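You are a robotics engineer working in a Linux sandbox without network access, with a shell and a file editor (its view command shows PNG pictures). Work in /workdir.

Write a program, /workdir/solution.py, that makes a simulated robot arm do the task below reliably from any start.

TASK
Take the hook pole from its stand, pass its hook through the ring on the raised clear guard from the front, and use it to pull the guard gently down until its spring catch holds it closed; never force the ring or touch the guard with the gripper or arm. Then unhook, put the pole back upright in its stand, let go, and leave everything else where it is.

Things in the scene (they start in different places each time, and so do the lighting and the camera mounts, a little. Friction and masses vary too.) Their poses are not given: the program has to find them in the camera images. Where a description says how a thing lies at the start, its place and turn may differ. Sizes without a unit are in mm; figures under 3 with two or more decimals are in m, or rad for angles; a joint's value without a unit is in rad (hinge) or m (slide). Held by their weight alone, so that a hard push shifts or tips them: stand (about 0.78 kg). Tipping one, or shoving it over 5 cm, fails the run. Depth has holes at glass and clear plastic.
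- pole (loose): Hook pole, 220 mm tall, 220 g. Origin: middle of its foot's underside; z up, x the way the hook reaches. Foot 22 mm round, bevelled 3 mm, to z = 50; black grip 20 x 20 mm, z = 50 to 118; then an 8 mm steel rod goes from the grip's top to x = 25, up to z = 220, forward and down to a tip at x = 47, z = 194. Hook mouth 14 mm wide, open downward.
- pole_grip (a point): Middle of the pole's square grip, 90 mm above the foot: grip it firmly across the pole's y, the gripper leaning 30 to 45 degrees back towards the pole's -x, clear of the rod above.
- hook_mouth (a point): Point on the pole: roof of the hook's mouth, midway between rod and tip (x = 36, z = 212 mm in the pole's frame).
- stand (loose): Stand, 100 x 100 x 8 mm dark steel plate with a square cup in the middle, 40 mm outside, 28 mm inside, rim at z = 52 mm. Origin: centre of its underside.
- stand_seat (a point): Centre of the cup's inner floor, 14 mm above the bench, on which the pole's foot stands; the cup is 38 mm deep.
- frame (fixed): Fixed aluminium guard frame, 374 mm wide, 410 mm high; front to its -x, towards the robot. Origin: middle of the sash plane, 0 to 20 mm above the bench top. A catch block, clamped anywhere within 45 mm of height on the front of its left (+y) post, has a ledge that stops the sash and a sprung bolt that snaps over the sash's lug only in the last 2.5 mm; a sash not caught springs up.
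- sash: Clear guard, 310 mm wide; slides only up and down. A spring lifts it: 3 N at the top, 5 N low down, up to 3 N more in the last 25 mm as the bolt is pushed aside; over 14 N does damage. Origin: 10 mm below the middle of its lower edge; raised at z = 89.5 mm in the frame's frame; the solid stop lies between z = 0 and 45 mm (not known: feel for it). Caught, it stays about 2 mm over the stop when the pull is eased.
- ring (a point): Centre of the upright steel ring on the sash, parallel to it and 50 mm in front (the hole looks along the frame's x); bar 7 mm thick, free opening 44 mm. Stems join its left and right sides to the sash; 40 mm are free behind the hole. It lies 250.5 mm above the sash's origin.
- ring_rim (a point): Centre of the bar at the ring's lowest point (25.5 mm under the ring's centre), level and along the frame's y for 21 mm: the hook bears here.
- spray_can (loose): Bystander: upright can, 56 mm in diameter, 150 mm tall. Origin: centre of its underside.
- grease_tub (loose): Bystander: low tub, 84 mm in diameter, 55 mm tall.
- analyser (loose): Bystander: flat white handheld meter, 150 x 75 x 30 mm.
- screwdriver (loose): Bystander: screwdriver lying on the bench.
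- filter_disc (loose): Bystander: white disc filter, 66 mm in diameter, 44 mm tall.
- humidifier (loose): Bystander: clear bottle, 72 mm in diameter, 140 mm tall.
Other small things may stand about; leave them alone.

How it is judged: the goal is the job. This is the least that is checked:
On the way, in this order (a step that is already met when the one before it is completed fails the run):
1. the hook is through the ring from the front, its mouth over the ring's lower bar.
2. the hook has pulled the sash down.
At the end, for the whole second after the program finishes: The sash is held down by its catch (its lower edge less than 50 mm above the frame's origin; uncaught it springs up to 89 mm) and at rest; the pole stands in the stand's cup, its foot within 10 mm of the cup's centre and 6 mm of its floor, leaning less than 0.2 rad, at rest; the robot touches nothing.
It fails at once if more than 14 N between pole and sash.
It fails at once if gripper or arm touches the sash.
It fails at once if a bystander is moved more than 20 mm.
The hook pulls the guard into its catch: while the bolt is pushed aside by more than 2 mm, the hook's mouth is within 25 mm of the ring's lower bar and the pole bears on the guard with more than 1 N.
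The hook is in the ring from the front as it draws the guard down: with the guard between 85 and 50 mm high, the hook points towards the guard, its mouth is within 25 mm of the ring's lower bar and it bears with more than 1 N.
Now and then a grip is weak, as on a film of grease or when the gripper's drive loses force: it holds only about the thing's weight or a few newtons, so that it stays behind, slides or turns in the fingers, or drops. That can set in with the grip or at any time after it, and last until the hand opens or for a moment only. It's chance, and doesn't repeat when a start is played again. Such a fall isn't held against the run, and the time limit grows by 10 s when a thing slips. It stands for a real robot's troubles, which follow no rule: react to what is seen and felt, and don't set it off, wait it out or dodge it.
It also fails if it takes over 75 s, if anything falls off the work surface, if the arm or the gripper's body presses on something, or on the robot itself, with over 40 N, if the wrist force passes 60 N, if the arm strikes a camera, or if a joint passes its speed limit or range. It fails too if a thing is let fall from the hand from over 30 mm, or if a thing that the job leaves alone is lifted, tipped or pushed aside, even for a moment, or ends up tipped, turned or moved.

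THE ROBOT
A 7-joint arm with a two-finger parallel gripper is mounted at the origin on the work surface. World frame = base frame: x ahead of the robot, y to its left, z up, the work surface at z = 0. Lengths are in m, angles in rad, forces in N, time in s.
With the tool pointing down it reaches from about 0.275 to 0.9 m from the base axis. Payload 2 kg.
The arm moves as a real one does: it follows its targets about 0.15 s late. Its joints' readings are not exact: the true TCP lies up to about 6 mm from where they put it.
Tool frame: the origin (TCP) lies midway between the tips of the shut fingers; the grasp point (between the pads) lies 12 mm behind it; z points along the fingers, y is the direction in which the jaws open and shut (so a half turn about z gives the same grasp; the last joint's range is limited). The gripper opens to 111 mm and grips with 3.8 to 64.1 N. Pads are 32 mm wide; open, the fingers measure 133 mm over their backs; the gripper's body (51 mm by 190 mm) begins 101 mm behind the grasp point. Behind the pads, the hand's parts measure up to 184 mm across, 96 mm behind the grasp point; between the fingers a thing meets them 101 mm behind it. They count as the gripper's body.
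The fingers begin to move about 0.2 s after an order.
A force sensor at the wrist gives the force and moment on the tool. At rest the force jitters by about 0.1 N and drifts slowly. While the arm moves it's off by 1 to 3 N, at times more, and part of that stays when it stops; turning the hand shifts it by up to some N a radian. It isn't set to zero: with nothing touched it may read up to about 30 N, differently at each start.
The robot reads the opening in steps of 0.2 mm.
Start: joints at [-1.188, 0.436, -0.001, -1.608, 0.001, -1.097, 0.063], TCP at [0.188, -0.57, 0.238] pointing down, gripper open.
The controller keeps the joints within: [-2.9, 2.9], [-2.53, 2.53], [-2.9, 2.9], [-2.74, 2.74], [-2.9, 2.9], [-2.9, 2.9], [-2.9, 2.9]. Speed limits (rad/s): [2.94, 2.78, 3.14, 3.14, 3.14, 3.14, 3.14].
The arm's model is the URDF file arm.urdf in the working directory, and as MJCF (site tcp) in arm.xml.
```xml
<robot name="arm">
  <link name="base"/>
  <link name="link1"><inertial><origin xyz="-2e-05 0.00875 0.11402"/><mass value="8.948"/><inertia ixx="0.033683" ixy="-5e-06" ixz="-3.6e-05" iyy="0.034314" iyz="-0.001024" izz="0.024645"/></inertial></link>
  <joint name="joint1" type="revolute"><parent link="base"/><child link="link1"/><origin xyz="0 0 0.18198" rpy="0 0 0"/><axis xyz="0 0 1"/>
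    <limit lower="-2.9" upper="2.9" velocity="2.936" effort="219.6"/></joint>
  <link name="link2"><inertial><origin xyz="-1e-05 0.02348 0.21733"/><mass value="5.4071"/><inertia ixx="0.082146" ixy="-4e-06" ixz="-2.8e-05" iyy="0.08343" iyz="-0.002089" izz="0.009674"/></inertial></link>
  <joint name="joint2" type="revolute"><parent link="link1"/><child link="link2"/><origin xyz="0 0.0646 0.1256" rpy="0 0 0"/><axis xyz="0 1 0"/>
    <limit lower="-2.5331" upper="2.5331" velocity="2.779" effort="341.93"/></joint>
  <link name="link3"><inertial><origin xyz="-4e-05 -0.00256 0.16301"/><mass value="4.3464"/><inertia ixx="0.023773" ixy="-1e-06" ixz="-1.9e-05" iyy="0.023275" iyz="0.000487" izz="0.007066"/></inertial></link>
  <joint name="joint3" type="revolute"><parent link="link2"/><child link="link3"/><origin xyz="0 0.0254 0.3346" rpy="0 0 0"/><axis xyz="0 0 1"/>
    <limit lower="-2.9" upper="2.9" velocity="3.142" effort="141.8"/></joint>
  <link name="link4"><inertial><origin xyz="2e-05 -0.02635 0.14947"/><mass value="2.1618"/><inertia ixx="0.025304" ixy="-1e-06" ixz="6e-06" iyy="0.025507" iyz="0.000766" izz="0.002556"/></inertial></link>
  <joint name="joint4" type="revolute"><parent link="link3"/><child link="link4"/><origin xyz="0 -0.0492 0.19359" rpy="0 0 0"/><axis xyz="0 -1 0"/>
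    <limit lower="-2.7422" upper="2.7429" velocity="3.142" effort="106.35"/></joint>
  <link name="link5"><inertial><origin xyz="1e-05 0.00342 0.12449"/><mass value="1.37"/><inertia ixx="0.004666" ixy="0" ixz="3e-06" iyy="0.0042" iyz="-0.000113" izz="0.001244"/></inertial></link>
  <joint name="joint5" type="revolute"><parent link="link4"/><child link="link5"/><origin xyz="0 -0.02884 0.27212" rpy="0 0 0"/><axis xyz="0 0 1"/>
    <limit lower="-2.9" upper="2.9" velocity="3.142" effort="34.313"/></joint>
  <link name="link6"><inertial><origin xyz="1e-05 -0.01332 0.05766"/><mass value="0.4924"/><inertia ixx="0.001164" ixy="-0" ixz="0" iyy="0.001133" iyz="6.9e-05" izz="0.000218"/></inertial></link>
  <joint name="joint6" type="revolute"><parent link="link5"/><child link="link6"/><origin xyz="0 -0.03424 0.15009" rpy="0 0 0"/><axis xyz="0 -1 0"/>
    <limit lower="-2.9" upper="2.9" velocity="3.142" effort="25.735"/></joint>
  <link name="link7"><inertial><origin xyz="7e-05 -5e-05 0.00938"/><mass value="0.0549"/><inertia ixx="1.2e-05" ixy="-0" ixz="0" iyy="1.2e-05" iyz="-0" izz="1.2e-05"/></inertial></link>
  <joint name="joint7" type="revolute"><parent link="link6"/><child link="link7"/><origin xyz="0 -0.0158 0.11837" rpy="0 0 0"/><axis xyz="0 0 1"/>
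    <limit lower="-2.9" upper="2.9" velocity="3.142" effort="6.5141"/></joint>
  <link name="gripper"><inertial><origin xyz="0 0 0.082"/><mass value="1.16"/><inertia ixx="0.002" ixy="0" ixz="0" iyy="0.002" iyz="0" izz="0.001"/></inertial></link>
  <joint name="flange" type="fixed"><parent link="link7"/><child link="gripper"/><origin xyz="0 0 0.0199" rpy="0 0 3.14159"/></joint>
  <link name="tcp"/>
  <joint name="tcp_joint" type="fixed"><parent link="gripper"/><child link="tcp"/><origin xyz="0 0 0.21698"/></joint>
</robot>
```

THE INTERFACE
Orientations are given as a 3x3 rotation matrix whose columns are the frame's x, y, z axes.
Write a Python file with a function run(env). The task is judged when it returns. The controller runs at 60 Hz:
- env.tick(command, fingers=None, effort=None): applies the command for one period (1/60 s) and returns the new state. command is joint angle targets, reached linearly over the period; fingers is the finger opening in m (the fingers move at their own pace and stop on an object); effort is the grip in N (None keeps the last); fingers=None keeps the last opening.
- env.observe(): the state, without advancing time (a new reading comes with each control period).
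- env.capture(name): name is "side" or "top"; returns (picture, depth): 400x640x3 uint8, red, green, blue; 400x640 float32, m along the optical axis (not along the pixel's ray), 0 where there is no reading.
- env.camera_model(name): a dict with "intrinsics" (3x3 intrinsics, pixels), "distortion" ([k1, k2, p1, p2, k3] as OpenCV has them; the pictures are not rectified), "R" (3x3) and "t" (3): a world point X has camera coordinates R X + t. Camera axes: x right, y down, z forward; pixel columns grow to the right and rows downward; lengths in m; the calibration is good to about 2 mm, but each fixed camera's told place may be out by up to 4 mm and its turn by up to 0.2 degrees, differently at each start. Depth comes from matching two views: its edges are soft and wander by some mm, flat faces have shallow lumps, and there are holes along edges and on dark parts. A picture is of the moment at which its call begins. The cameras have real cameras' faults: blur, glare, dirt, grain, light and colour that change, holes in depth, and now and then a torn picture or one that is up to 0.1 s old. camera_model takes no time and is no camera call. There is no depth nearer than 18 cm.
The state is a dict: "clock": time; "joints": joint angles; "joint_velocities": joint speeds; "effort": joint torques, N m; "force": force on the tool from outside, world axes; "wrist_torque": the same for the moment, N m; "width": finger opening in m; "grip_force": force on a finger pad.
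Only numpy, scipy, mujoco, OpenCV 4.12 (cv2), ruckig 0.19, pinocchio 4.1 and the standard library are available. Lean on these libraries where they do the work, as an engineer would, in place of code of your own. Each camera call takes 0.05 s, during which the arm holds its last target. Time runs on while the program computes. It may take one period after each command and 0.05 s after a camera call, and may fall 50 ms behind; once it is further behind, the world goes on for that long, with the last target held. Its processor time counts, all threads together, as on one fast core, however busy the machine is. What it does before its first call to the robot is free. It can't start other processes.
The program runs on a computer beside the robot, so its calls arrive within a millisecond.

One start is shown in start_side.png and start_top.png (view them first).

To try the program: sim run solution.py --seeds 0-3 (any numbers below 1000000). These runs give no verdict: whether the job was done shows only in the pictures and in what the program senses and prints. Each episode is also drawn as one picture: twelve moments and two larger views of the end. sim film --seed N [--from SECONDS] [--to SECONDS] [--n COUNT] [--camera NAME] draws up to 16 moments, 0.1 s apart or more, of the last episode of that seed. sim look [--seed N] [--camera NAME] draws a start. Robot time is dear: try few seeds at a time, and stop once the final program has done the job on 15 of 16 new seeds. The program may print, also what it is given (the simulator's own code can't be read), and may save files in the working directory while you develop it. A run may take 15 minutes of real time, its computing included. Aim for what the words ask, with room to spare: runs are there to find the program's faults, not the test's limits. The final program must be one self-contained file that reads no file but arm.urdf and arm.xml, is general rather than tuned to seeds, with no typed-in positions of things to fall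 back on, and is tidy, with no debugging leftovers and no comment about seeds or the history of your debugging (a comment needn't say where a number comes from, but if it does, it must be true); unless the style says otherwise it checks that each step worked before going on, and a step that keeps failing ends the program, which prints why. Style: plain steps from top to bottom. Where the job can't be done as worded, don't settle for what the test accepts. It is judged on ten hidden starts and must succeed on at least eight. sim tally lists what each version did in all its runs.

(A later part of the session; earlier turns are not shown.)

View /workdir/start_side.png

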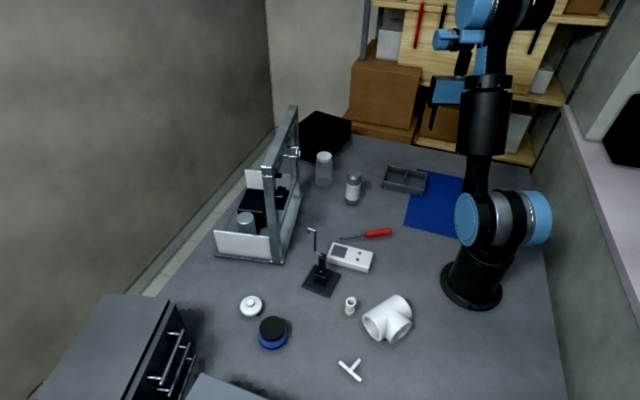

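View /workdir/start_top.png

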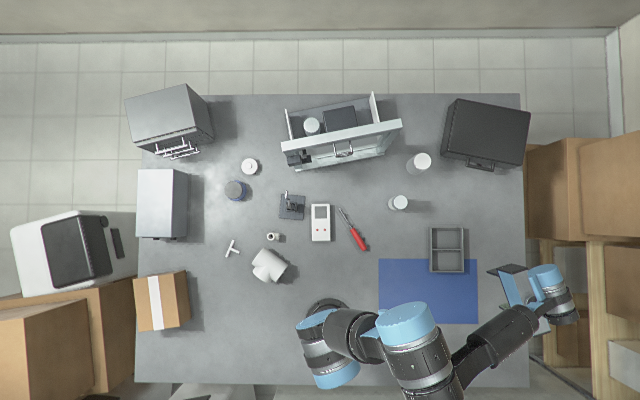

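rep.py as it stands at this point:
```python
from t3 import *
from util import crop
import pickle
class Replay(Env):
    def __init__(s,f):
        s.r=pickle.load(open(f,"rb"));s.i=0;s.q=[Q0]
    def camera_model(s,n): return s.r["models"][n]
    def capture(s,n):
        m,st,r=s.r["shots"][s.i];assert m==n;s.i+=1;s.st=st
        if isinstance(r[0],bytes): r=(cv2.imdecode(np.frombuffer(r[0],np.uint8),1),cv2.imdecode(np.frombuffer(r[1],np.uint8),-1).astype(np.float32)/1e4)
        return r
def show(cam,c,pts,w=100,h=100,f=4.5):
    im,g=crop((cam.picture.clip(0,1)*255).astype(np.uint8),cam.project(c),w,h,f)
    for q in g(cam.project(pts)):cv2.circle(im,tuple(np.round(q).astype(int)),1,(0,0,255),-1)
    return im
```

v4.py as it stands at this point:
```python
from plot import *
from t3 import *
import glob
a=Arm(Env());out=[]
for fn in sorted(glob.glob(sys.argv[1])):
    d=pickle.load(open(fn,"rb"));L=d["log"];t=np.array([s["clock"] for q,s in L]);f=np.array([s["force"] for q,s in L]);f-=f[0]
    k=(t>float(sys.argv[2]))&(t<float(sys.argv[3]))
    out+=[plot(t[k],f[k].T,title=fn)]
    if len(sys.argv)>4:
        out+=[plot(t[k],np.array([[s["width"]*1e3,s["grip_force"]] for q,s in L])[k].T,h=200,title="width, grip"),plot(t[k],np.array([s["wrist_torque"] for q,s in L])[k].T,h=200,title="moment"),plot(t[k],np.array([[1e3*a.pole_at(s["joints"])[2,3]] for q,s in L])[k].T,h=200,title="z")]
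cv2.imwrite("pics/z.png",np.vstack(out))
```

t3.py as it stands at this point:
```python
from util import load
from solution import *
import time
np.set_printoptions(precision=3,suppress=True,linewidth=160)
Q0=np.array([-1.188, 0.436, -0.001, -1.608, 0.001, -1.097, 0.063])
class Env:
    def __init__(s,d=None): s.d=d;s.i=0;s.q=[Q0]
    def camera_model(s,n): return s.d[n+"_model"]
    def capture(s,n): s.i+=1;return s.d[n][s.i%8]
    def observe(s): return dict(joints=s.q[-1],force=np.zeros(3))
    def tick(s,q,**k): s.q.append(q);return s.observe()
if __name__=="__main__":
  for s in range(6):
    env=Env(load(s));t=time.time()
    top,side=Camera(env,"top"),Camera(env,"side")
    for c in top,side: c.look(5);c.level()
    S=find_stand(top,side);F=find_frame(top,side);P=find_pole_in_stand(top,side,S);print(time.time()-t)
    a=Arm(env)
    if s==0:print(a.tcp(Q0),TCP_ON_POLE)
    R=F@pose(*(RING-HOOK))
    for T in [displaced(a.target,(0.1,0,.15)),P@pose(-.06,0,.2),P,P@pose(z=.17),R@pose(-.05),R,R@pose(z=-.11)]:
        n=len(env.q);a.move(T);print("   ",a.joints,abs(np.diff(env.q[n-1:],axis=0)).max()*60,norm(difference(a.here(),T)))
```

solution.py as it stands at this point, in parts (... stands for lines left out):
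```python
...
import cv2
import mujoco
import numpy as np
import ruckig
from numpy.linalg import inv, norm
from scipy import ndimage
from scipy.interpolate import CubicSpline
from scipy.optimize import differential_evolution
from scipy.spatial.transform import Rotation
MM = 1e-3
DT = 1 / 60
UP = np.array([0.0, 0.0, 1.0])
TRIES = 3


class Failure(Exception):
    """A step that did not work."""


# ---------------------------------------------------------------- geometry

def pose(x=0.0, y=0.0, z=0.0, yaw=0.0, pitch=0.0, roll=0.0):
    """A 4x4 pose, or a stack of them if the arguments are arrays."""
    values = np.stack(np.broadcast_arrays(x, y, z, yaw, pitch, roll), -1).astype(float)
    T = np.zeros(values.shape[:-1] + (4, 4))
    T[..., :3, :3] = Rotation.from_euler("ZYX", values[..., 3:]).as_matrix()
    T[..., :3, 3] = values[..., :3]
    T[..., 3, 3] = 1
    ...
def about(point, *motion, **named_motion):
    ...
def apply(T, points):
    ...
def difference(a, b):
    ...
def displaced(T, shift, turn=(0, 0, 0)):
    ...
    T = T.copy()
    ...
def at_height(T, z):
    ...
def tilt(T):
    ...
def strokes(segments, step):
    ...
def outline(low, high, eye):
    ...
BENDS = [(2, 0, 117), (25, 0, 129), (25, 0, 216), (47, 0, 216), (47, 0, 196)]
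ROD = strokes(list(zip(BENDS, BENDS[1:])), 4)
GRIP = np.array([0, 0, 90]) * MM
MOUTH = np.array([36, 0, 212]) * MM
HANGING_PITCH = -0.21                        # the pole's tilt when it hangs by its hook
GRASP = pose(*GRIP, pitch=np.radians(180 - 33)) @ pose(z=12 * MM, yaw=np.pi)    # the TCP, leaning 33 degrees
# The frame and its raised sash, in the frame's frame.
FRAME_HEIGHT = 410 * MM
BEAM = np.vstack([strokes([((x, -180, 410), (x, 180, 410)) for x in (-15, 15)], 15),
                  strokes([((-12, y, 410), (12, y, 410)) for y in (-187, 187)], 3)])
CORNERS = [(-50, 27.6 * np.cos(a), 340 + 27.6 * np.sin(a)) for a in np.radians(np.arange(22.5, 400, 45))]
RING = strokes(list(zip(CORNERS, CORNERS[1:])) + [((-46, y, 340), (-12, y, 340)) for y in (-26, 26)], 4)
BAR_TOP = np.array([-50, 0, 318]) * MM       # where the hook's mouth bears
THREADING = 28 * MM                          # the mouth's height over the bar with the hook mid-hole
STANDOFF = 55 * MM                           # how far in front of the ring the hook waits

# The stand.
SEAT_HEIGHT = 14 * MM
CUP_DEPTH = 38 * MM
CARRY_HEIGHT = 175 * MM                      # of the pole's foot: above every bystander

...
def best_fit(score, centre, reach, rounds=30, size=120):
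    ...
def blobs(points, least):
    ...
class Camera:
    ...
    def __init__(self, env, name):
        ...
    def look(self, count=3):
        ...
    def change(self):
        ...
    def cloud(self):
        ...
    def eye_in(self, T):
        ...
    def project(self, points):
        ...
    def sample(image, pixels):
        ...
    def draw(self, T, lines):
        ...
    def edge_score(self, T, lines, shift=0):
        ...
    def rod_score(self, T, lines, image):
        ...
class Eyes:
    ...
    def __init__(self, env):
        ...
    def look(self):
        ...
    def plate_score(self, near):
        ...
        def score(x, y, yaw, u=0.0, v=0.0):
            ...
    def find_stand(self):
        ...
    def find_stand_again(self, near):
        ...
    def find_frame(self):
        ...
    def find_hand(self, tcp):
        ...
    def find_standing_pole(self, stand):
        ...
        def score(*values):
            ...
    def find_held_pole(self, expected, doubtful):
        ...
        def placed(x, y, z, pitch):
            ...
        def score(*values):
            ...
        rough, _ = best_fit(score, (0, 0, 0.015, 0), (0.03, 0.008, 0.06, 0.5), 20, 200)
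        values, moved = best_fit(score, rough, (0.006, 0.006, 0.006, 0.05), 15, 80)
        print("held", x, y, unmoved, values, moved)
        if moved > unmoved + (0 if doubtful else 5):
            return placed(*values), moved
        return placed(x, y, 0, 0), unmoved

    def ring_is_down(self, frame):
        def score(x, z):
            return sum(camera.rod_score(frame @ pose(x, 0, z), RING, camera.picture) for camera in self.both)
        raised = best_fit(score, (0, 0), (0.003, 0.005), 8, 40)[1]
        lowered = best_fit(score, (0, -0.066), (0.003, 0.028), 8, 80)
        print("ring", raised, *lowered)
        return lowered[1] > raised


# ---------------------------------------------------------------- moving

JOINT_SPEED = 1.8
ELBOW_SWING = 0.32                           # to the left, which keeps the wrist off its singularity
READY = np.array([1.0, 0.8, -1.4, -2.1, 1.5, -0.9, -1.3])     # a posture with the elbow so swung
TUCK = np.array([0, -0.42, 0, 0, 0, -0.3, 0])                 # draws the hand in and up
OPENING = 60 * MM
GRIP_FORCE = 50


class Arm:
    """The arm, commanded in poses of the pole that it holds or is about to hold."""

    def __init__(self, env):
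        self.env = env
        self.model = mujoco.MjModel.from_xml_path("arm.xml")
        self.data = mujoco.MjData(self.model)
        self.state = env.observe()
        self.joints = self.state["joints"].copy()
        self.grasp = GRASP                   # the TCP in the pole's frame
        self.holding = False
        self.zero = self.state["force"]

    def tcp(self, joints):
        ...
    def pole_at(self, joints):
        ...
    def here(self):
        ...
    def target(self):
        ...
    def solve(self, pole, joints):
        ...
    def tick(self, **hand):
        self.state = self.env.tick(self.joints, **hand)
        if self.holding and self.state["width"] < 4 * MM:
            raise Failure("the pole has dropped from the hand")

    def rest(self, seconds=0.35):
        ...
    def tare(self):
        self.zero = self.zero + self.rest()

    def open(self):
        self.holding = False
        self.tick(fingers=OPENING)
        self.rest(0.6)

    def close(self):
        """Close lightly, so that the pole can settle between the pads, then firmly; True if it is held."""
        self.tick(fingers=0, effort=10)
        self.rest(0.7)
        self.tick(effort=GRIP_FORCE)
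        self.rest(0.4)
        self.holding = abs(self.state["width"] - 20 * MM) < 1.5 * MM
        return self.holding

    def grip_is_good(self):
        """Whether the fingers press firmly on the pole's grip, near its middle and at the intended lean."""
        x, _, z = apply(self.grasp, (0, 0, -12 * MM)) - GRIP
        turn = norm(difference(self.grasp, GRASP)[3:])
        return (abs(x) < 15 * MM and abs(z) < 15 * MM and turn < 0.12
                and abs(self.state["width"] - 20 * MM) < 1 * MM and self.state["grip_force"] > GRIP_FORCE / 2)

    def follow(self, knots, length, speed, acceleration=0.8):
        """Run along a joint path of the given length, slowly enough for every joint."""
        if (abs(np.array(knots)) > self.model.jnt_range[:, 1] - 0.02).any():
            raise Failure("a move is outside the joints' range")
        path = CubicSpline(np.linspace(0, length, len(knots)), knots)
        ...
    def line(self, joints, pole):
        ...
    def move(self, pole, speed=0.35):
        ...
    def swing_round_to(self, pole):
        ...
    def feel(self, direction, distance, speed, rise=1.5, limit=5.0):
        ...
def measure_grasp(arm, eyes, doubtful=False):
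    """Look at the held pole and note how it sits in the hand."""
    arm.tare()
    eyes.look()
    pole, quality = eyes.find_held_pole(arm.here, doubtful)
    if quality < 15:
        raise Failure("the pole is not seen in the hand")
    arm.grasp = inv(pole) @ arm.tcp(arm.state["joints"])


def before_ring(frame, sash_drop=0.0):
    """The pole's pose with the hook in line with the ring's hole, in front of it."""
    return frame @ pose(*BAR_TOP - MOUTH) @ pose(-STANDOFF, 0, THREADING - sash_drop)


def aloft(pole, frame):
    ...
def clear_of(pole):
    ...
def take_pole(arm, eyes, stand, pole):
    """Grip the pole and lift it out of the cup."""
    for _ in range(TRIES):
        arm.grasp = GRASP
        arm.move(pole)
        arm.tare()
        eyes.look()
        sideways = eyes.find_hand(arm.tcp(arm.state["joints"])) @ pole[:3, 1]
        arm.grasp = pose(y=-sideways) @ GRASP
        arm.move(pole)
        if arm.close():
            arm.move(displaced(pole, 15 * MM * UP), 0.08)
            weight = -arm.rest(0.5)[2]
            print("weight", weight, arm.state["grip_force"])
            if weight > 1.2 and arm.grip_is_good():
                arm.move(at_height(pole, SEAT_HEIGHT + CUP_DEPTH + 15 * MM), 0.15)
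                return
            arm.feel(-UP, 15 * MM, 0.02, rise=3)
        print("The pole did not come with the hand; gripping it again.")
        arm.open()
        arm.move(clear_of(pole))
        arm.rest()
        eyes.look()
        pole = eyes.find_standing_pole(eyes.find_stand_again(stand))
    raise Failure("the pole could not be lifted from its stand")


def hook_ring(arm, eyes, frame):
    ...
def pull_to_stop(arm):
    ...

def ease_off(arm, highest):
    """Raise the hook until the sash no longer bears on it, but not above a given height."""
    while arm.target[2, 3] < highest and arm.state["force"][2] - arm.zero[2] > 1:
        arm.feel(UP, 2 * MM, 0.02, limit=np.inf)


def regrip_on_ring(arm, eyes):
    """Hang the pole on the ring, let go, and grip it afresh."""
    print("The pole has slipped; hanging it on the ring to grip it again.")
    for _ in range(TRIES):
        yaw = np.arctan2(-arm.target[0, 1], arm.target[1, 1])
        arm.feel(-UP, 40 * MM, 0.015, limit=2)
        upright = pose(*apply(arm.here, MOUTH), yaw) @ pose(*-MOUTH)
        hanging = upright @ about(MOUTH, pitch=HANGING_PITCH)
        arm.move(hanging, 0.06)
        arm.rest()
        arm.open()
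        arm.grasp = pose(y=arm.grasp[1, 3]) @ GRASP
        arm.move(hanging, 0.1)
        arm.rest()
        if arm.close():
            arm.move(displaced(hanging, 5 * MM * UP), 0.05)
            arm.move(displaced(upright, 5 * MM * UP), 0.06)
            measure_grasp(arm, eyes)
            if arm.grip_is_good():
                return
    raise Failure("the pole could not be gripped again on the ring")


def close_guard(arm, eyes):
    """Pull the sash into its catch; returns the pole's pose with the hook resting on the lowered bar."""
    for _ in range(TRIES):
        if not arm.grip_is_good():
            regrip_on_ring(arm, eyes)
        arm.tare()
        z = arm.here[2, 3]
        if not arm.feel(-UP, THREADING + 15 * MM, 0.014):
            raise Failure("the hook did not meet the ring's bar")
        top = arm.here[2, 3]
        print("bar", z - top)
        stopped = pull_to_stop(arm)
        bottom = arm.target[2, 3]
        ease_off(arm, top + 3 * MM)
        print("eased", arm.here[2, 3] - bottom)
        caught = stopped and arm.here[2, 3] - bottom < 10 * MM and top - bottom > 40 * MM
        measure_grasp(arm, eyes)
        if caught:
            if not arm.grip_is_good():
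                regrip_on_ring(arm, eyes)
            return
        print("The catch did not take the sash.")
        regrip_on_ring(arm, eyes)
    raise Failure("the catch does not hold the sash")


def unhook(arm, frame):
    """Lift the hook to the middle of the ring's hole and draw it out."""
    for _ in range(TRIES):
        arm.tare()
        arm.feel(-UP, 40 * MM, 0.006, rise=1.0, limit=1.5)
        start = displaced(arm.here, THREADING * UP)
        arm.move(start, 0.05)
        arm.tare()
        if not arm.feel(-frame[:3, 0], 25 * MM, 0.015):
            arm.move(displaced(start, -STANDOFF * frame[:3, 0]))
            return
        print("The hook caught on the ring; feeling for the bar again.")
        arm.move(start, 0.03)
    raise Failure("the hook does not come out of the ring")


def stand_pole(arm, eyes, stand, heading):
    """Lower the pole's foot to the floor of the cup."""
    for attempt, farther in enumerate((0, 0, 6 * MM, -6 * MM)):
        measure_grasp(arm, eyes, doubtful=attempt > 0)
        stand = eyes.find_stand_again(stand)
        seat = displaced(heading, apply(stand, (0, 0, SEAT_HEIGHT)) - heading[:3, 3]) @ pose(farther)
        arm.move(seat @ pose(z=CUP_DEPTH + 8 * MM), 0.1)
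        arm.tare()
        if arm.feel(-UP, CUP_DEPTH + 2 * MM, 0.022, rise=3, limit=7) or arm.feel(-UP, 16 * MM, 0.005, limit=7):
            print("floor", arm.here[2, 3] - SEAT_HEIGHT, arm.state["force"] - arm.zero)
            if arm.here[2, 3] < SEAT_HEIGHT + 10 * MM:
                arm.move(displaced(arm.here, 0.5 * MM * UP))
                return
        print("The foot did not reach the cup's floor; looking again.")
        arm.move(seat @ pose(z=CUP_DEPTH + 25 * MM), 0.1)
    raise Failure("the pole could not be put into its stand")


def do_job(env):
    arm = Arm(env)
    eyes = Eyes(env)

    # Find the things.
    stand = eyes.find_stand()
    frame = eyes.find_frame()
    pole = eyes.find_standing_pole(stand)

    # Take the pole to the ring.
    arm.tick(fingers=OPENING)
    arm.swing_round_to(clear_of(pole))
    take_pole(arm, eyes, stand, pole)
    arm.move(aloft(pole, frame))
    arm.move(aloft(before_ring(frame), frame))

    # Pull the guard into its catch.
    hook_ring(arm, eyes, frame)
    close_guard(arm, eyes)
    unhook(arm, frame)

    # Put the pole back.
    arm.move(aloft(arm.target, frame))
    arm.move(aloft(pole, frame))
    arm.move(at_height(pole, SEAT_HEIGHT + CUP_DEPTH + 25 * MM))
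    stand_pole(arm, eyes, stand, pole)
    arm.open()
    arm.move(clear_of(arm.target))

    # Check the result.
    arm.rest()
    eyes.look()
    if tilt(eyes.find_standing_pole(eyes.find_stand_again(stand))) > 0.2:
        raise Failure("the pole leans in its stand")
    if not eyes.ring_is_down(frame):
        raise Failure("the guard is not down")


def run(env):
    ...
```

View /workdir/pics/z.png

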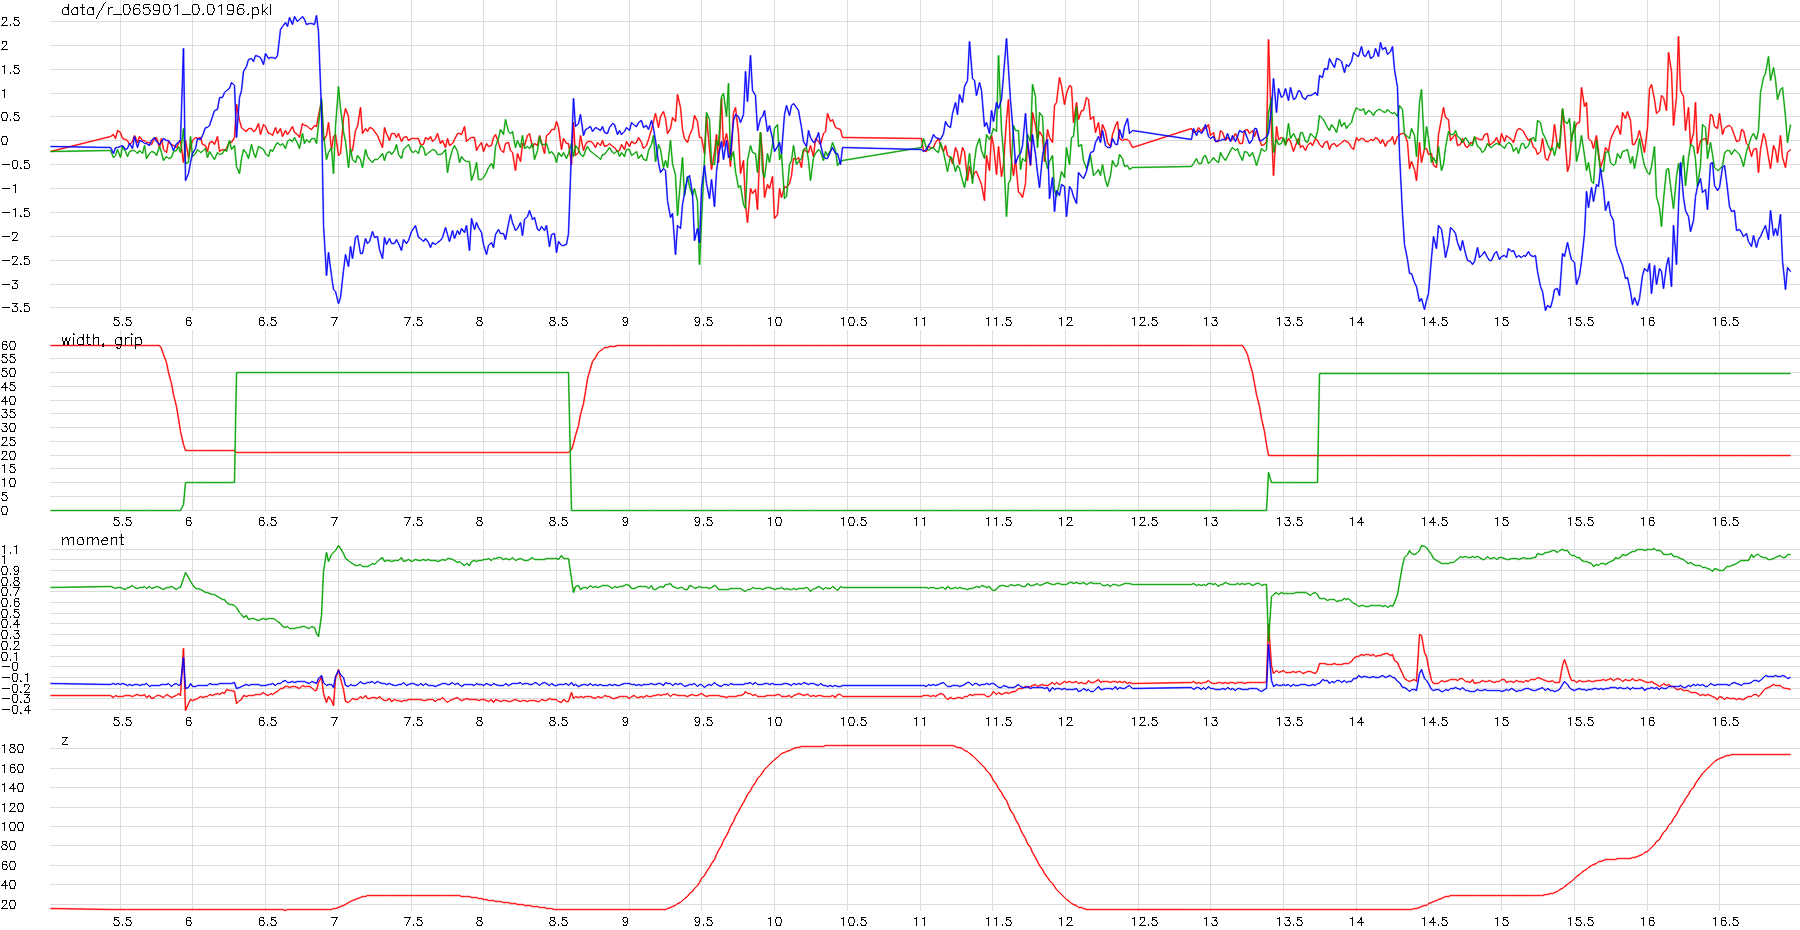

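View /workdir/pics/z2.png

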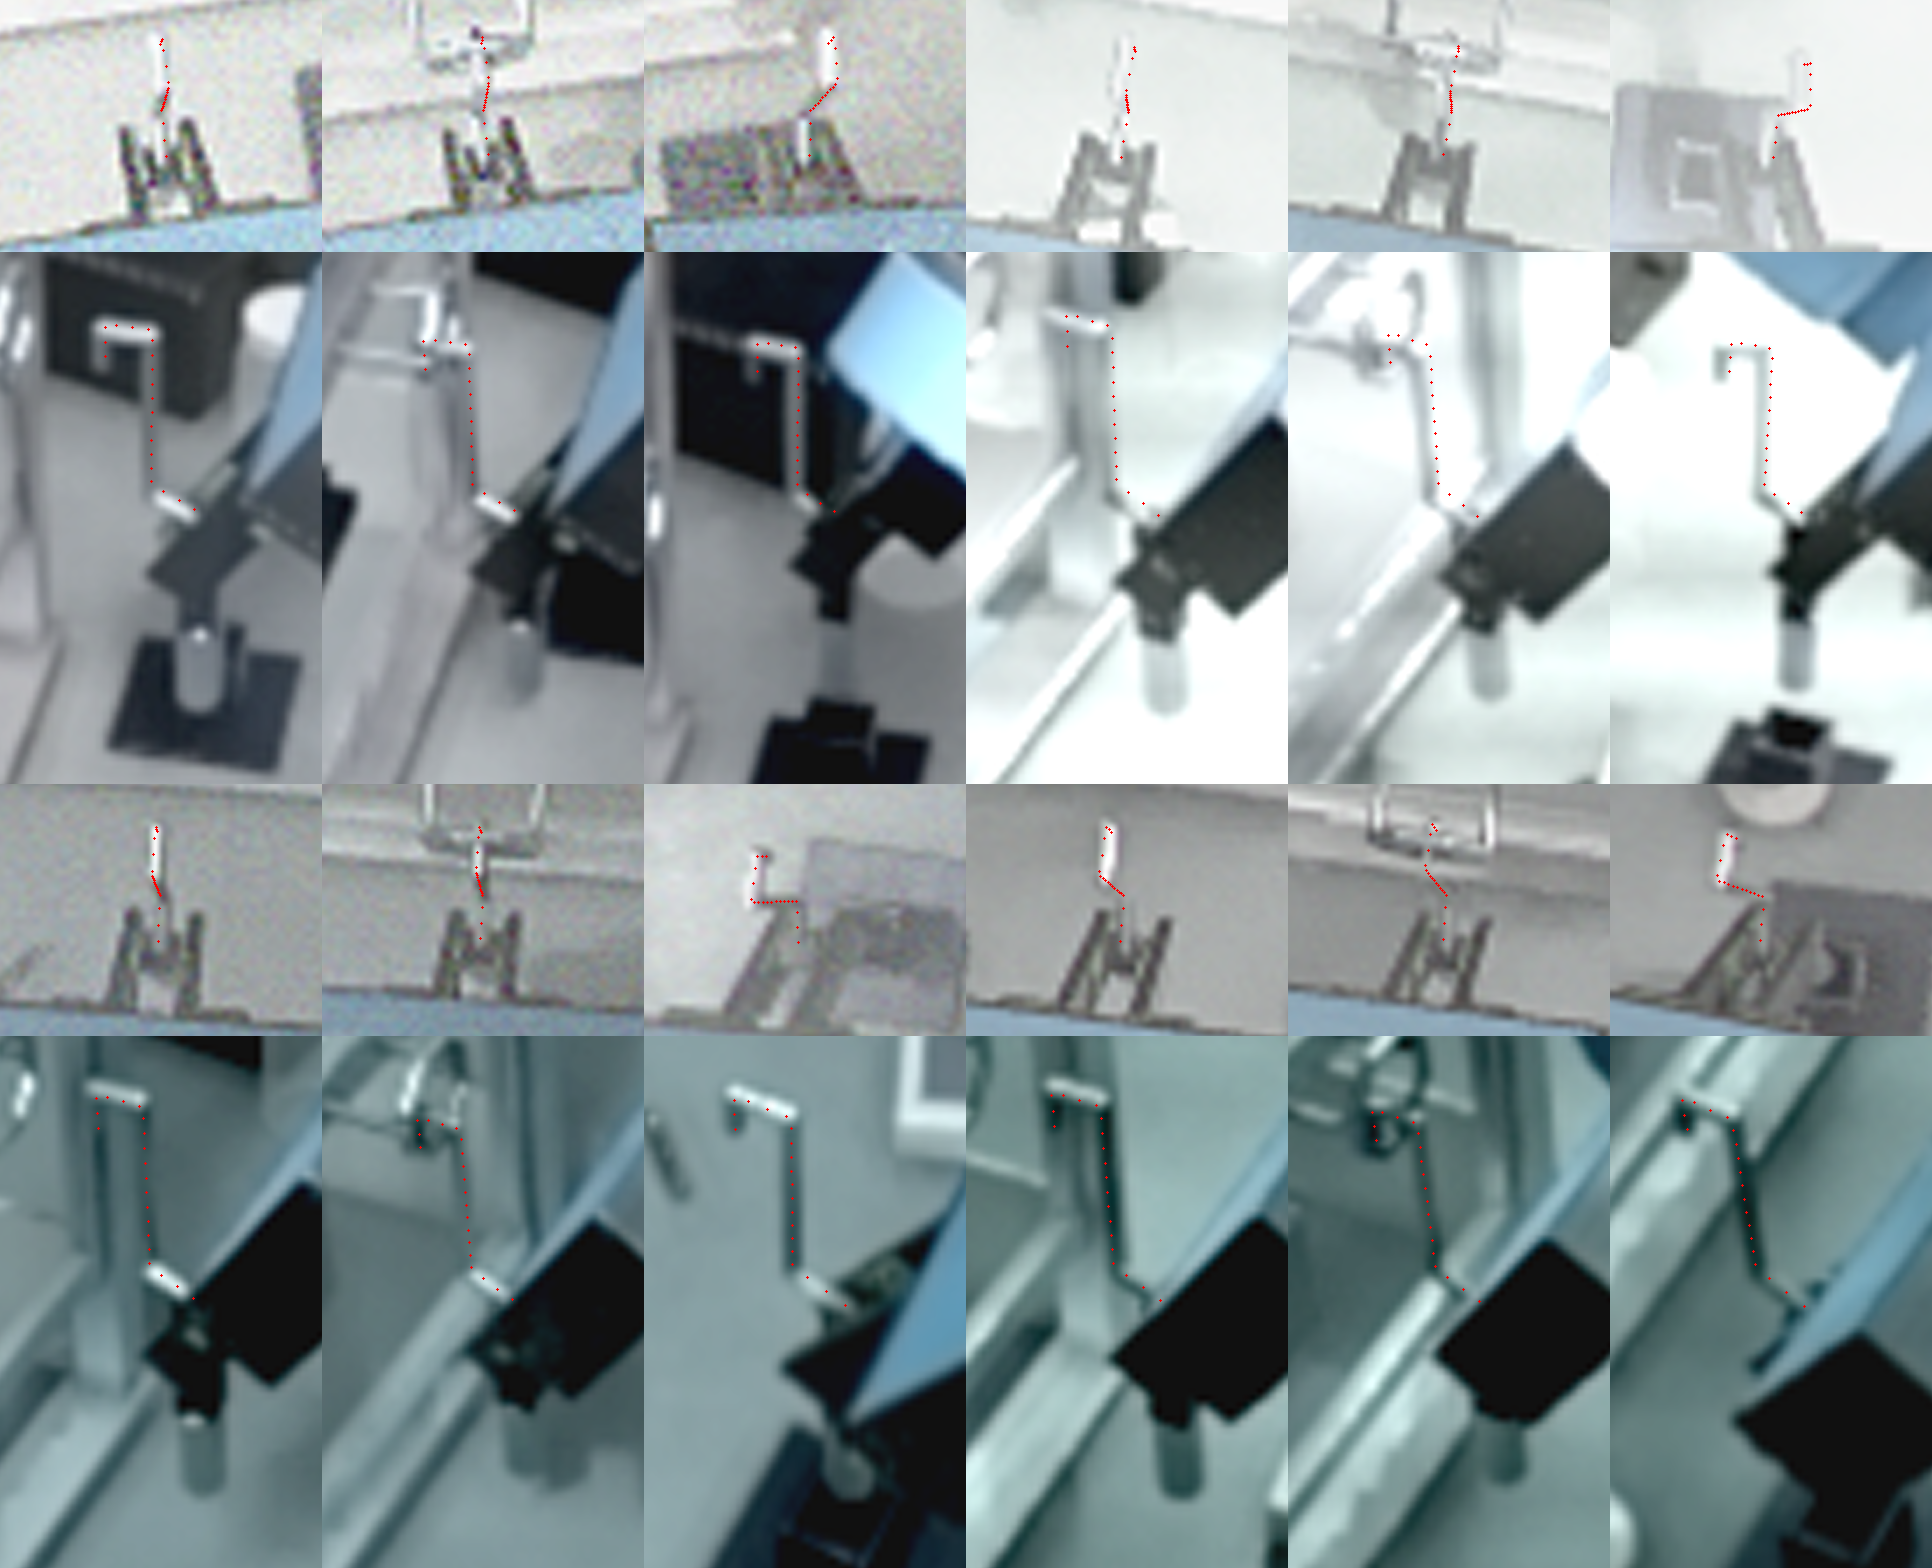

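```bash
cd /workdir; python3 - <<'E'
s=open("solution.py").read()
def rep(a,b):
    global s
    assert a in s,a
    s=s.replace(a,b)
def between(a,b,new):
    global s
    i=s.index(a);j=s.index(b,i);s=s[:i]+new+s[j:]
rep('''    """A step that did not work."""
''','''    """A step that did not work."""


class Dropped(Failure):
    """The fingers have closed on nothing."""
''')
rep('raise Failure("the pole has dropped from the hand")','self.holding = False\n            raise Dropped("the pole has dropped from the hand")')
between("    def ring_is_down","# ---------------------------------------------------------------- moving",'''    def find_sash_drop(self, frame):
        """How far the ring is below its raised position."""
        def score(x, y, drop):
            return sum(camera.rod_score(frame @ pose(x, y, -drop), RING, camera.picture) for camera in self.both)
        (_, _, drop), quality = best_fit(score, (0, 0, 0.044), (0.003, 0.003, 0.05), 15)
        print("ring", drop, quality)
        return drop


''')
between("    def close(self)","    def grip_is_good",'''    def close(self):
        """Grip the pole, lightly at first and again if it sits askew; True if the pads lie flat on it."""
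        for _ in range(TRIES):
            self.tick(fingers=0, effort=10)
            self.rest(0.6)
            self.tick(effort=GRIP_FORCE)
            self.rest(0.35)
            print("width", self.state["width"])
            if abs(self.state["width"] - GRIP_WIDTH) < 0.6 * MM:
                self.holding = True
                return True
            self.tick(fingers=GRIP_WIDTH + 8 * MM)
            self.rest(0.4)
        return False

''')
rep('self.state["width"] - 20 * MM) < 1 * MM','self.state["width"] - GRIP_WIDTH) < 1 * MM')
rep("GRIP_FORCE = 50","GRIP_WIDTH = 20 * MM\nGRIP_FORCE = 50")
rep("        self.holding = False\n        self.zero","        self.grasp_is_exact = True\n        self.holding = False\n        self.zero")
rep("find_held_pole(arm.here, doubtful)","find_held_pole(arm.here, doubtful or not arm.grasp_is_exact)")
between("def regrip_on_ring","def unhook",'''def regrip_on_ring(arm, hooked):
    """Let the pole hang on the ring and grip it afresh; hooked is its upright pose on the bar."""
    print("The pole has slipped; hanging it on the ring to grip it again.")
    hanging = hooked @ about(MOUTH, pitch=HANGING_PITCH)
    sideways = arm.grasp[1, 3]
    if arm.holding:
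        arm.grasp = pose(z=arm.here[2, 3] - hooked[2, 3]) @ arm.grasp
        arm.move(hanging, 0.06)
        arm.rest()
    arm.grasp, arm.grasp_is_exact = pose(y=sideways) @ GRASP, False
    for _ in range(TRIES):
        arm.open()
        arm.move(hanging, 0.1)
        arm.tare()
        if arm.close():
            arm.move(displaced(hanging, 8 * MM * UP), 0.05)
            weight = -arm.rest()[2]
            print("weight", weight)
            if weight > LEAST_WEIGHT and arm.grip_is_good():
                arm.move(displaced(hooked, 8 * MM * UP), 0.06)
                return
            arm.move(hanging, 0.05)
    raise Failure("the pole could not be gripped again on the ring")


def close_guard(arm, eyes, frame):
    """Pull the sash into its catch, leaving the hook just above the lowered bar."""
    hooked = displaced(arm.target, -THREADING * UP)
    for _ in range(TRIES):
        try:
            arm.tare()
            z = arm.here[2, 3]
            if arm.feel(-UP, arm.target[2, 3] - hooked[2, 3] + 15 * MM, 0.014):
                top = arm.here[2, 3]
                print("bar", z - top)
                stopped = arm.grip_is_good() and pull_to_stop(arm)
                bottom = arm.target[2, 3]
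                ease_off(arm, top + 3 * MM)
                print("eased", arm.here[2, 3] - bottom)
                stays_down = arm.here[2, 3] - bottom < 10 * MM and top - bottom > CAUGHT_DROP
                if stopped and stays_down and arm.grip_is_good():
                    return
            else:
                ease_off(arm, hooked[2, 3])
        except Dropped:
            pass
        arm.rest()
        eyes.look()
        drop = eyes.find_sash_drop(frame)
        if drop > CAUGHT_DROP:
            regrip_on_ring(arm, displaced(hooked, -drop * UP))
            return
        regrip_on_ring(arm, hooked)
    raise Failure("the catch does not hold the sash")


''')
rep("weight > 1.2","weight > LEAST_WEIGHT")
rep("GRIP_FORCE = 50","GRIP_FORCE = 50\nLEAST_WEIGHT = 1.2                           # N: with less, the pole has not been lifted")
rep("STANDOFF = 55","CAUGHT_DROP = 36 * MM                        # a caught sash is lower than its raised position by more than this\nSTANDOFF = 55")
rep("close_guard(arm, eyes)\n","close_guard(arm, eyes, frame)\n")
rep("if not eyes.ring_is_down(frame):","if eyes.find_sash_drop(frame) < CAUGHT_DROP:")
rep("def before_ring(frame, sash_drop=0.0)","def before_ring(frame)");rep("THREADING - sash_drop","THREADING")
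rep("THREADING = 28 * MM ","THREADING = 29 * MM ")
rep('''arm.feel(-UP, CUP_DEPTH + 2 * MM, 0.022, rise=3, limit=7) or arm.feel(-UP, 16 * MM''','''arm.feel(-UP, CUP_DEPTH + 2 * MM, 0.022, rise=3, limit=7) or arm.feel(-UP, 30 * MM''')
open("solution.py","w").write(s)
E
cat > inject.py <<'E'

# test-only: imitate a weak grip at a chosen step
_Spy=Spy
MODE=dict(zip(__MODES__[::2],__MODES__[1::2]))
class Spy(_Spy):
    weak=False; fired=False; n=0; grip=50; t0=None
    def tick(s,q,**k):
        import sys
        mode=MODE["%.4f"%abs(s.models["top"]["t"][0])]
        f=sys._getframe();names=[]
        while f: names.append(f.f_code.co_name);f=f.f_back
        where,delay,kind,dur=mode
        t=s.log[-1][1]["clock"] if s.log else 0
        if s.t0 is None and where in names: s.t0=t
        if not s.fired and s.t0 is not None and t>=s.t0+delay: s.fired=s.weak=True; s.t1=t; print("INJECT",str(mode))
        if s.weak:
            if (k.get("fingers") or 0)>0.025: s.weak=False; print("INJECT off")
            elif t>s.t1+dur: s.weak=False; k=dict(fingers=0,effort=50)
            else: k=dict(fingers=0,effort=3.8) if kind=="weak" else dict(fingers=kind,effort=3.8)
        st=dict(_Spy.tick(s,q,**k))
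        if s.weak or (s.fired and t<s.t1+dur+.5 and dur<5):
            st["grip_force"]=50.
            if kind!="weak" and abs(st["width"]-kind)<.0006: st["width"]=.0197
        return st
E
cat > mk.sh <<'E'
(cat solution.py wrap.py; sed "s/__MODES__/$1/g" inject.py) > dev.py
E
cat > t8.py <<'E'
from rep import *
import glob,solution
for fn in sorted(glob.glob("data/r_*")):
    solution.print=lambda *a:None
    env=Replay(fn);e=Eyes(env);S=e.find_stand();F=e.find_frame();out=[]
    while env.i<len(env.r["shots"]): e.look();out.append(e.find_sash_drop(F)*1e3)
    print(fn,np.round(out,1))
E
python3 t8.py; mv data/r_* old/
sh mk.sh '["0.0007",("pull_to_stop",0,"weak",99),"0.0215",("pull_to_stop",2.5,0.0225,0.25),"0.0135",("close",1.0,0.0205,99),"0.0146",("aloft_x",0,"weak",99)]'; sed -i 's/("aloft_x",0,/("take_pole",5.0,/' dev.py; sim run dev.py --seeds 0-3
```

```text
data/r_065755_0.0090.pkl [-2.1 -2.1 47.7 48.4 47.9]
data/r_065755_0.0247.pkl [-2.1 -2.2 56.7 56.6 58.5]
data/r_065756_0.0112.pkl [-4.4 -1.9 74.2 74.3 74.7]
data/r_065756_0.0179.pkl [-4.2 -3.8 52.4 52.4 53.2]
data/r_065850_0.0048.pkl [ 1.6  3.9 44.9 44.7 45.4]
data/r_065850_0.0149.pkl [-3.3 -3.5 84.7 78.2 78.1]
data/r_065853_0.0251.pkl [-4.6 -4.7 60.4 60.7 65.3]
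data/r_065901_0.0196.pkl [-2.6 -2.7 -2.4 -2.9 52.5 50.9 51.4]
seed 0: ran (45.58 s, 2.28 s of it while the program computed)
  peaks (forces smoothed over 0.04 s; joint_speed as a share of its limit): {'wrist_N': 6.19, 'joint_speed': 0.62}
  printed:
      1.0 stand [0.4505, 0.401] 2.3474 0.5445 73.6066
      1.1 frame 0.5822 -0.0697 -0.0035 -0.0021 -0.192 85.5024
      1.2 pole [0.0012, -0.0001, 0.178] 49.7883 [0.0024, 0.0007, 0.1959, -0.0104, 0.0033] 49.993
      5.5 hand [0.0028, 0.0019, 0.0039] 102.7164
      6.7 width 0.0197
      7.6 weight 2.6196 49.9465
     12.4 held 0.001 0.0018 33.714 [0.0012, 0.001, -0.0016, -0.0025] 34.2526
     16.9 touch False True 0.0066
     19.6 bar 0.0275
     19.6 INJECT ('pull_to_stop', 0, 'weak', 99)
     22.4 bolt 0.0381
     27.4 stop True 0.0289
     27.8 eased 0.0038
     36.8 held -0.0038 -0.0009 38.8468 [-0.0018, -0.0003, 0.0034, -0.0259] 41.944
     36.8 stand moved 0.0004 -0.0011 0.0133 65.8489
     40.9 floor -0.0003 [-0.8198, 0.9374, 2.5468]
     41.1 INJECT off
     43.5 stand moved -0.0002 0.0 -0.0054 73.4561
     43.7 pole [0.0033, -0.0011, 0.2255] 49.6675 [-0.0014, 0.0036, 0.2337, 0.0237, 0.0444] 49.7506
     43.7 ring 0.0641 37.6948
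     43.7 Done: the guard is closed and the pole is back in its stand.
    log 070236_0.0007
seed 1: ran (38.28 s, 2.47 s of it while the program computed)
  peaks (forces smoothed over 0.04 s; joint_speed as a share of its limit): {'wrist_N': 6.61, 'joint_speed': 0.62}
  printed:
      0.9 stand [0.4191, 0.337] -0.0327 -2.3656 71.9262
      1.0 frame 0.6779 0.1301 -0.0054 -0.0 0.1807 83.1593
      1.1 pole [-0.0002, -0.0004, -0.1127] 49.3947 [-0.0005, 0.0001, -0.0994, 0.0027, 0.0044] 49.4872
      5.4 hand [-0.0015, 0.0083, 0.0026] 94.3049
      6.8 width 0.0197
      7.7 weight 2.3852 49.9992
     12.3 held 0.003 -0.0004 39.4842 [0.0028, -0.001, -0.0027, 0.0086] 40.758
     18.0 touch False False 0.0133
     18.0 The hook did not find the ring's hole; looking again.
     19.7 held -0.0078 -0.0007 24.0187 [-0.0005, -0.0, -0.0033, -0.0931] 38.9385
     25.4 touch False False 0.0133
     25.4 The hook did not find the ring's hole; looking again.
     27.0 held -0.008 -0.0055 23.886 [-0.0003, -0.0019, -0.0032, -0.099] 39.5822
     29.1 touch True False -0.0124
     29.1 The hook did not find the ring's hole; looking again.
     30.6 held -0.0002 0.0025 39.0448 [-0.0003, 0.0015, 0.0034, 0.0082] 41.5157
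     36.4 touch False False 0.0133
     36.4 The hook did not find the ring's hole; looking again.
     36.4 Stopped: the hook could not be passed through the ring.
    log 070238_0.0215
seed 2: ran (50.99 s, 2.71 s of it while the program computed)
  peaks (forces smoothed over 0.04 s; joint_speed as a share of its limit): {'wrist_N': 5.74, 'joint_speed': 0.62}
  printed:
      0.9 stand [0.5118, 0.253] -0.6174 1.5282 67.4259
      1.1 frame 0.6714 -0.0268 0.0154 0.0135 -0.1607 86.4881
      1.2 pole [0.0002, 0.0006, 0.2386] 47.9294 [-0.0008, 0.0031, 0.2824, -0.0071, 0.0186] 48.3068
      5.4 hand [0.0048, 0.0011, 0.001] 78.3792
      6.5 width 0.0197
      6.6 INJECT ('close', 1.0, 0.0205, 99)
      7.5 weight -0.197 50.0
      8.2 The pole did not come with the hand; gripping it again.
      8.2 INJECT off
     10.7 stand moved -0.0001 0.0001 -0.0063 67.3511
     10.9 pole [-0.0011, 0.0004, 0.2517] 48.6194 [0.0012, 0.0011, 0.2781, -0.0192, 0.003] 48.5733
     12.7 hand [0.0049, 0.0033, 0.0018] 78.314
     13.9 width 0.0197
     14.9 weight 2.6903 49.9247
     19.1 held -0.0006 -0.0022 37.7705 [-0.001, -0.0013, 0.0033, 0.0083] 39.0387
     23.2 touch False True 0.0048
     26.1 bar 0.0299
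     28.3 bolt 0.0307
     33.2 stop True 0.0285
     33.6 eased 0.0036
     42.1 held 0.0011 0.0001 40.1163 [0.0012, 0.0003, 0.001, -0.0033] 40.3879
     42.1 stand moved 0.0 0.0004 0.0514 58.7047
     46.2 floor -0.0004 [-0.8725, -0.0009, 4.1968]
     48.8 stand moved -0.0003 -0.0004 0.0184 66.8676
     49.0 pole [0.0002, 0.0011, 0.2432] 49.0957 [0.0005, 0.0011, 0.2681, -0.0009, 0.0027] 49.1341
     49.0 ring 0.0509 49.1473
     49.0 Done: the guard is closed and the pole is back in its stand.
    log 070239_0.0135
seed 3: ran (43.33 s, 2.38 s of it while the program computed)
  peaks (forces smoothed over 0.04 s; joint_speed as a share of its limit): {'wrist_N': 5.49, 'joint_speed': 0.62}
  printed:
      1.0 stand [0.5686, 0.2377] -0.0777 0.5675 72.6263
      1.1 frame 0.66 -0.0378 0.0137 0.0135 0.0334 81.2838
      1.2 pole [0.0001, 0.0004, -0.0427] 49.0645 [-0.0013, 0.0019, -0.0576, 0.0079, 0.0049] 49.3203
      5.4 hand [0.0008, -0.0003, 0.0052] 84.3312
      6.5 width 0.0197
      7.4 weight 2.3839 49.9973
     11.8 held -0.0005 -0.0023 37.8626 [-0.0013, -0.0022, 0.0044, 0.0132] 39.0351
     15.5 touch False True 0.0029
     18.4 bar 0.029
     20.7 bolt 0.0325
     25.5 stop True 0.0282
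     25.9 eased 0.0036
     34.5 held 0.0007 0.0004 36.43 [0.0008, 0.0006, -0.001, 0.0066] 37.0197
     34.6 stand moved 0.0 0.0001 0.0227 62.8652
     38.6 floor -0.0 [-0.2578, -0.1626, 2.8309]
     41.3 stand moved 0.0 0.0 0.0 72.2748
     41.4 pole [0.001, -0.0003, 0.0166] 48.3202 [-0.0011, 0.0008, 0.0172, 0.0041, 0.0036] 48.2084
     41.5 ring 0.0506 40.5755
     41.5 Done: the guard is closed and the pole is back in its stand.
    log 070230_0.0146
seed 0 drawn, picture: /workdir/pics/film_28_0.png
seed 1 drawn, picture: /workdir/pics/film_28_1.png
seed 2 drawn, picture: /workdir/pics/film_28_2.png
seed 3 drawn, picture: /workdir/pics/film_28_3.png
4 run
```

```bash
cd /workdir; python3 v4.py "data/r_*0.0215*" 5 37 w
```

View /workdir/pics/z.png

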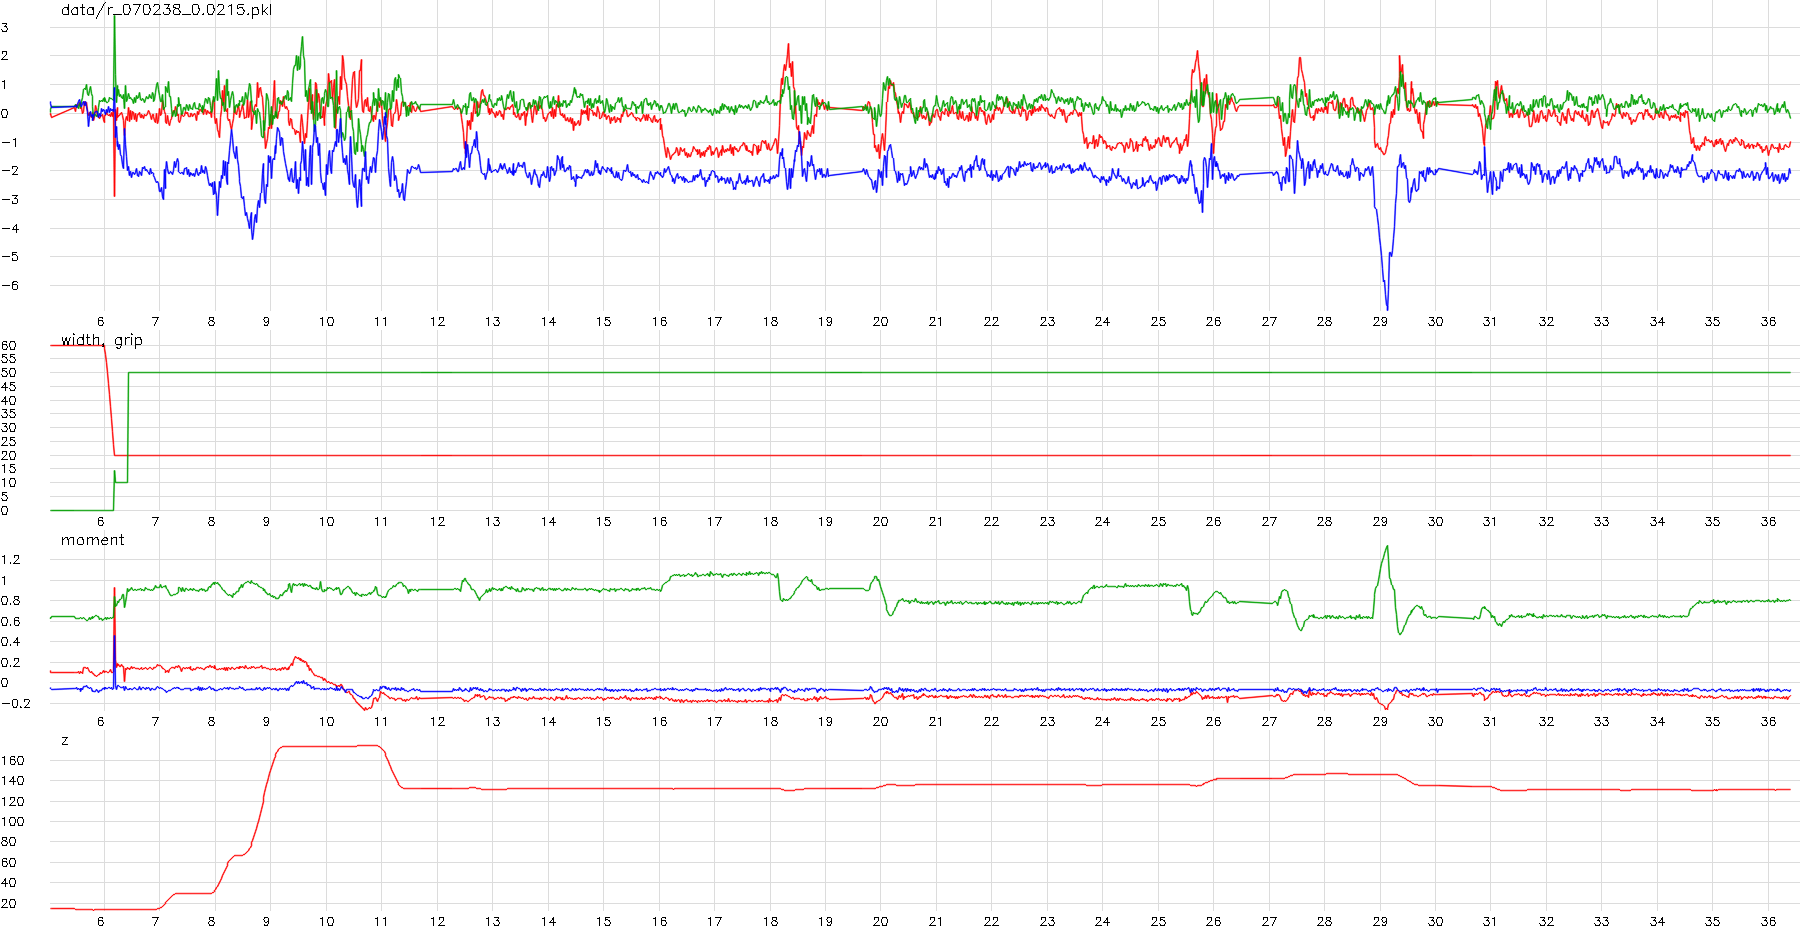

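```bash
cd /workdir; cat > t9.py <<'E'
from t3 import *
import glob,pickle,itertools
a=Arm(Env())
for fn in sorted(glob.glob("old/r_0657*")+glob.glob("old/r_0658*")+glob.glob("old/r_0659*")+glob.glob("data/r_*")):
    L=pickle.load(open(fn,"rb"))["log"];f=np.array([s["force"] for q,s in L]);p=np.array([a.pole_at(q)[:3,3] for q,s in L]);v=np.diff(p,axis=0)*6e4
    sp=norm(v,axis=1);key=[min((3,5,6,8,14,15,22),key=lambda k:abs(k-x)) if min(abs(k-x) for k in(3,5,6,8,14,15,22))<.3 else 0 for x in sp];i=1;out=[]
    for k,g in itertools.groupby(key):
        n=len(list(g))
        if k and n>30:
            d=v[i+5]/sp[i+5];F=f[i:i+n]@d
            st=np.array([np.median(F[max(0,j-32):j-10])-F[j-3:j].mean() for j in range(19,n-14)])
            if k==14: st=st[st<.95] if False else st[np.convolve(st>1.2,np.ones(50),"same")[:len(st)]==0] if len(st)>50 else st
            if len(st) and k!=8:out.append("%d%s:%.2f"%(k,"xyz"[abs(d).argmax()],st.max()))
        i+=n
    print(out)
E
python3 t9.py
```

```text
['15x:0.50', '5x:0.50', '14z:0.40', '3z:0.22', '6z:0.23', '15x:0.42', '22z:0.35', '5z:0.11']
['15x:0.35', '5x:0.29', '14z:0.63', '3z:0.38', '6z:0.38', '15x:0.42', '22z:0.48', '5z:0.31']
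['15x:0.34', '5x:1.30', '15x:0.33', '5x:1.12', '15x:0.39', '15x:0.30', '5x:1.13']
['15x:0.47', '5x:0.32', '14z:0.58', '3z:0.11', '6z:0.31', '15x:0.48', '22z:0.30', '5z:0.15']
['15x:0.22', '5x:0.15', '14z:0.43', '3z:0.20', '6z:0.37', '15x:0.44', '22z:0.30', '5z:0.23']
['15x:0.39', '5x:0.31', '14z:0.46', '3z:0.20', '6z:0.26', '15x:0.37', '22z:0.40', '5z:0.25']
['15x:0.45', '5x:0.19', '14z:0.59', '3z:0.31', '6z:0.50', '15x:0.54', '22z:2.25', '5z:0.49']
['15x:0.45', '5x:0.16', '14z:0.45', '3z:0.22', '6z:0.33', '15x:0.37', '22z:0.41', '5z:0.20']
['15x:0.32', '5x:0.26', '14z:0.53', '3z:0.26', '6z:0.27', '15x:0.39', '22z:2.07', '5z:0.45']
['15x:0.40', '5x:0.30', '14z:0.45', '3z:0.30', '6z:0.56', '15x:0.33', '22z:0.50', '5z:0.39']
['15x:0.34', '5x:0.17', '14z:0.60', '3z:0.28', '6z:0.30', '15x:0.40', '22z:1.83', '5z:0.38']
['15x:0.34', '5x:0.34', '14z:0.54', '3z:0.20', '6z:0.33', '15x:0.32', '22z:0.55', '5z:0.26']
```

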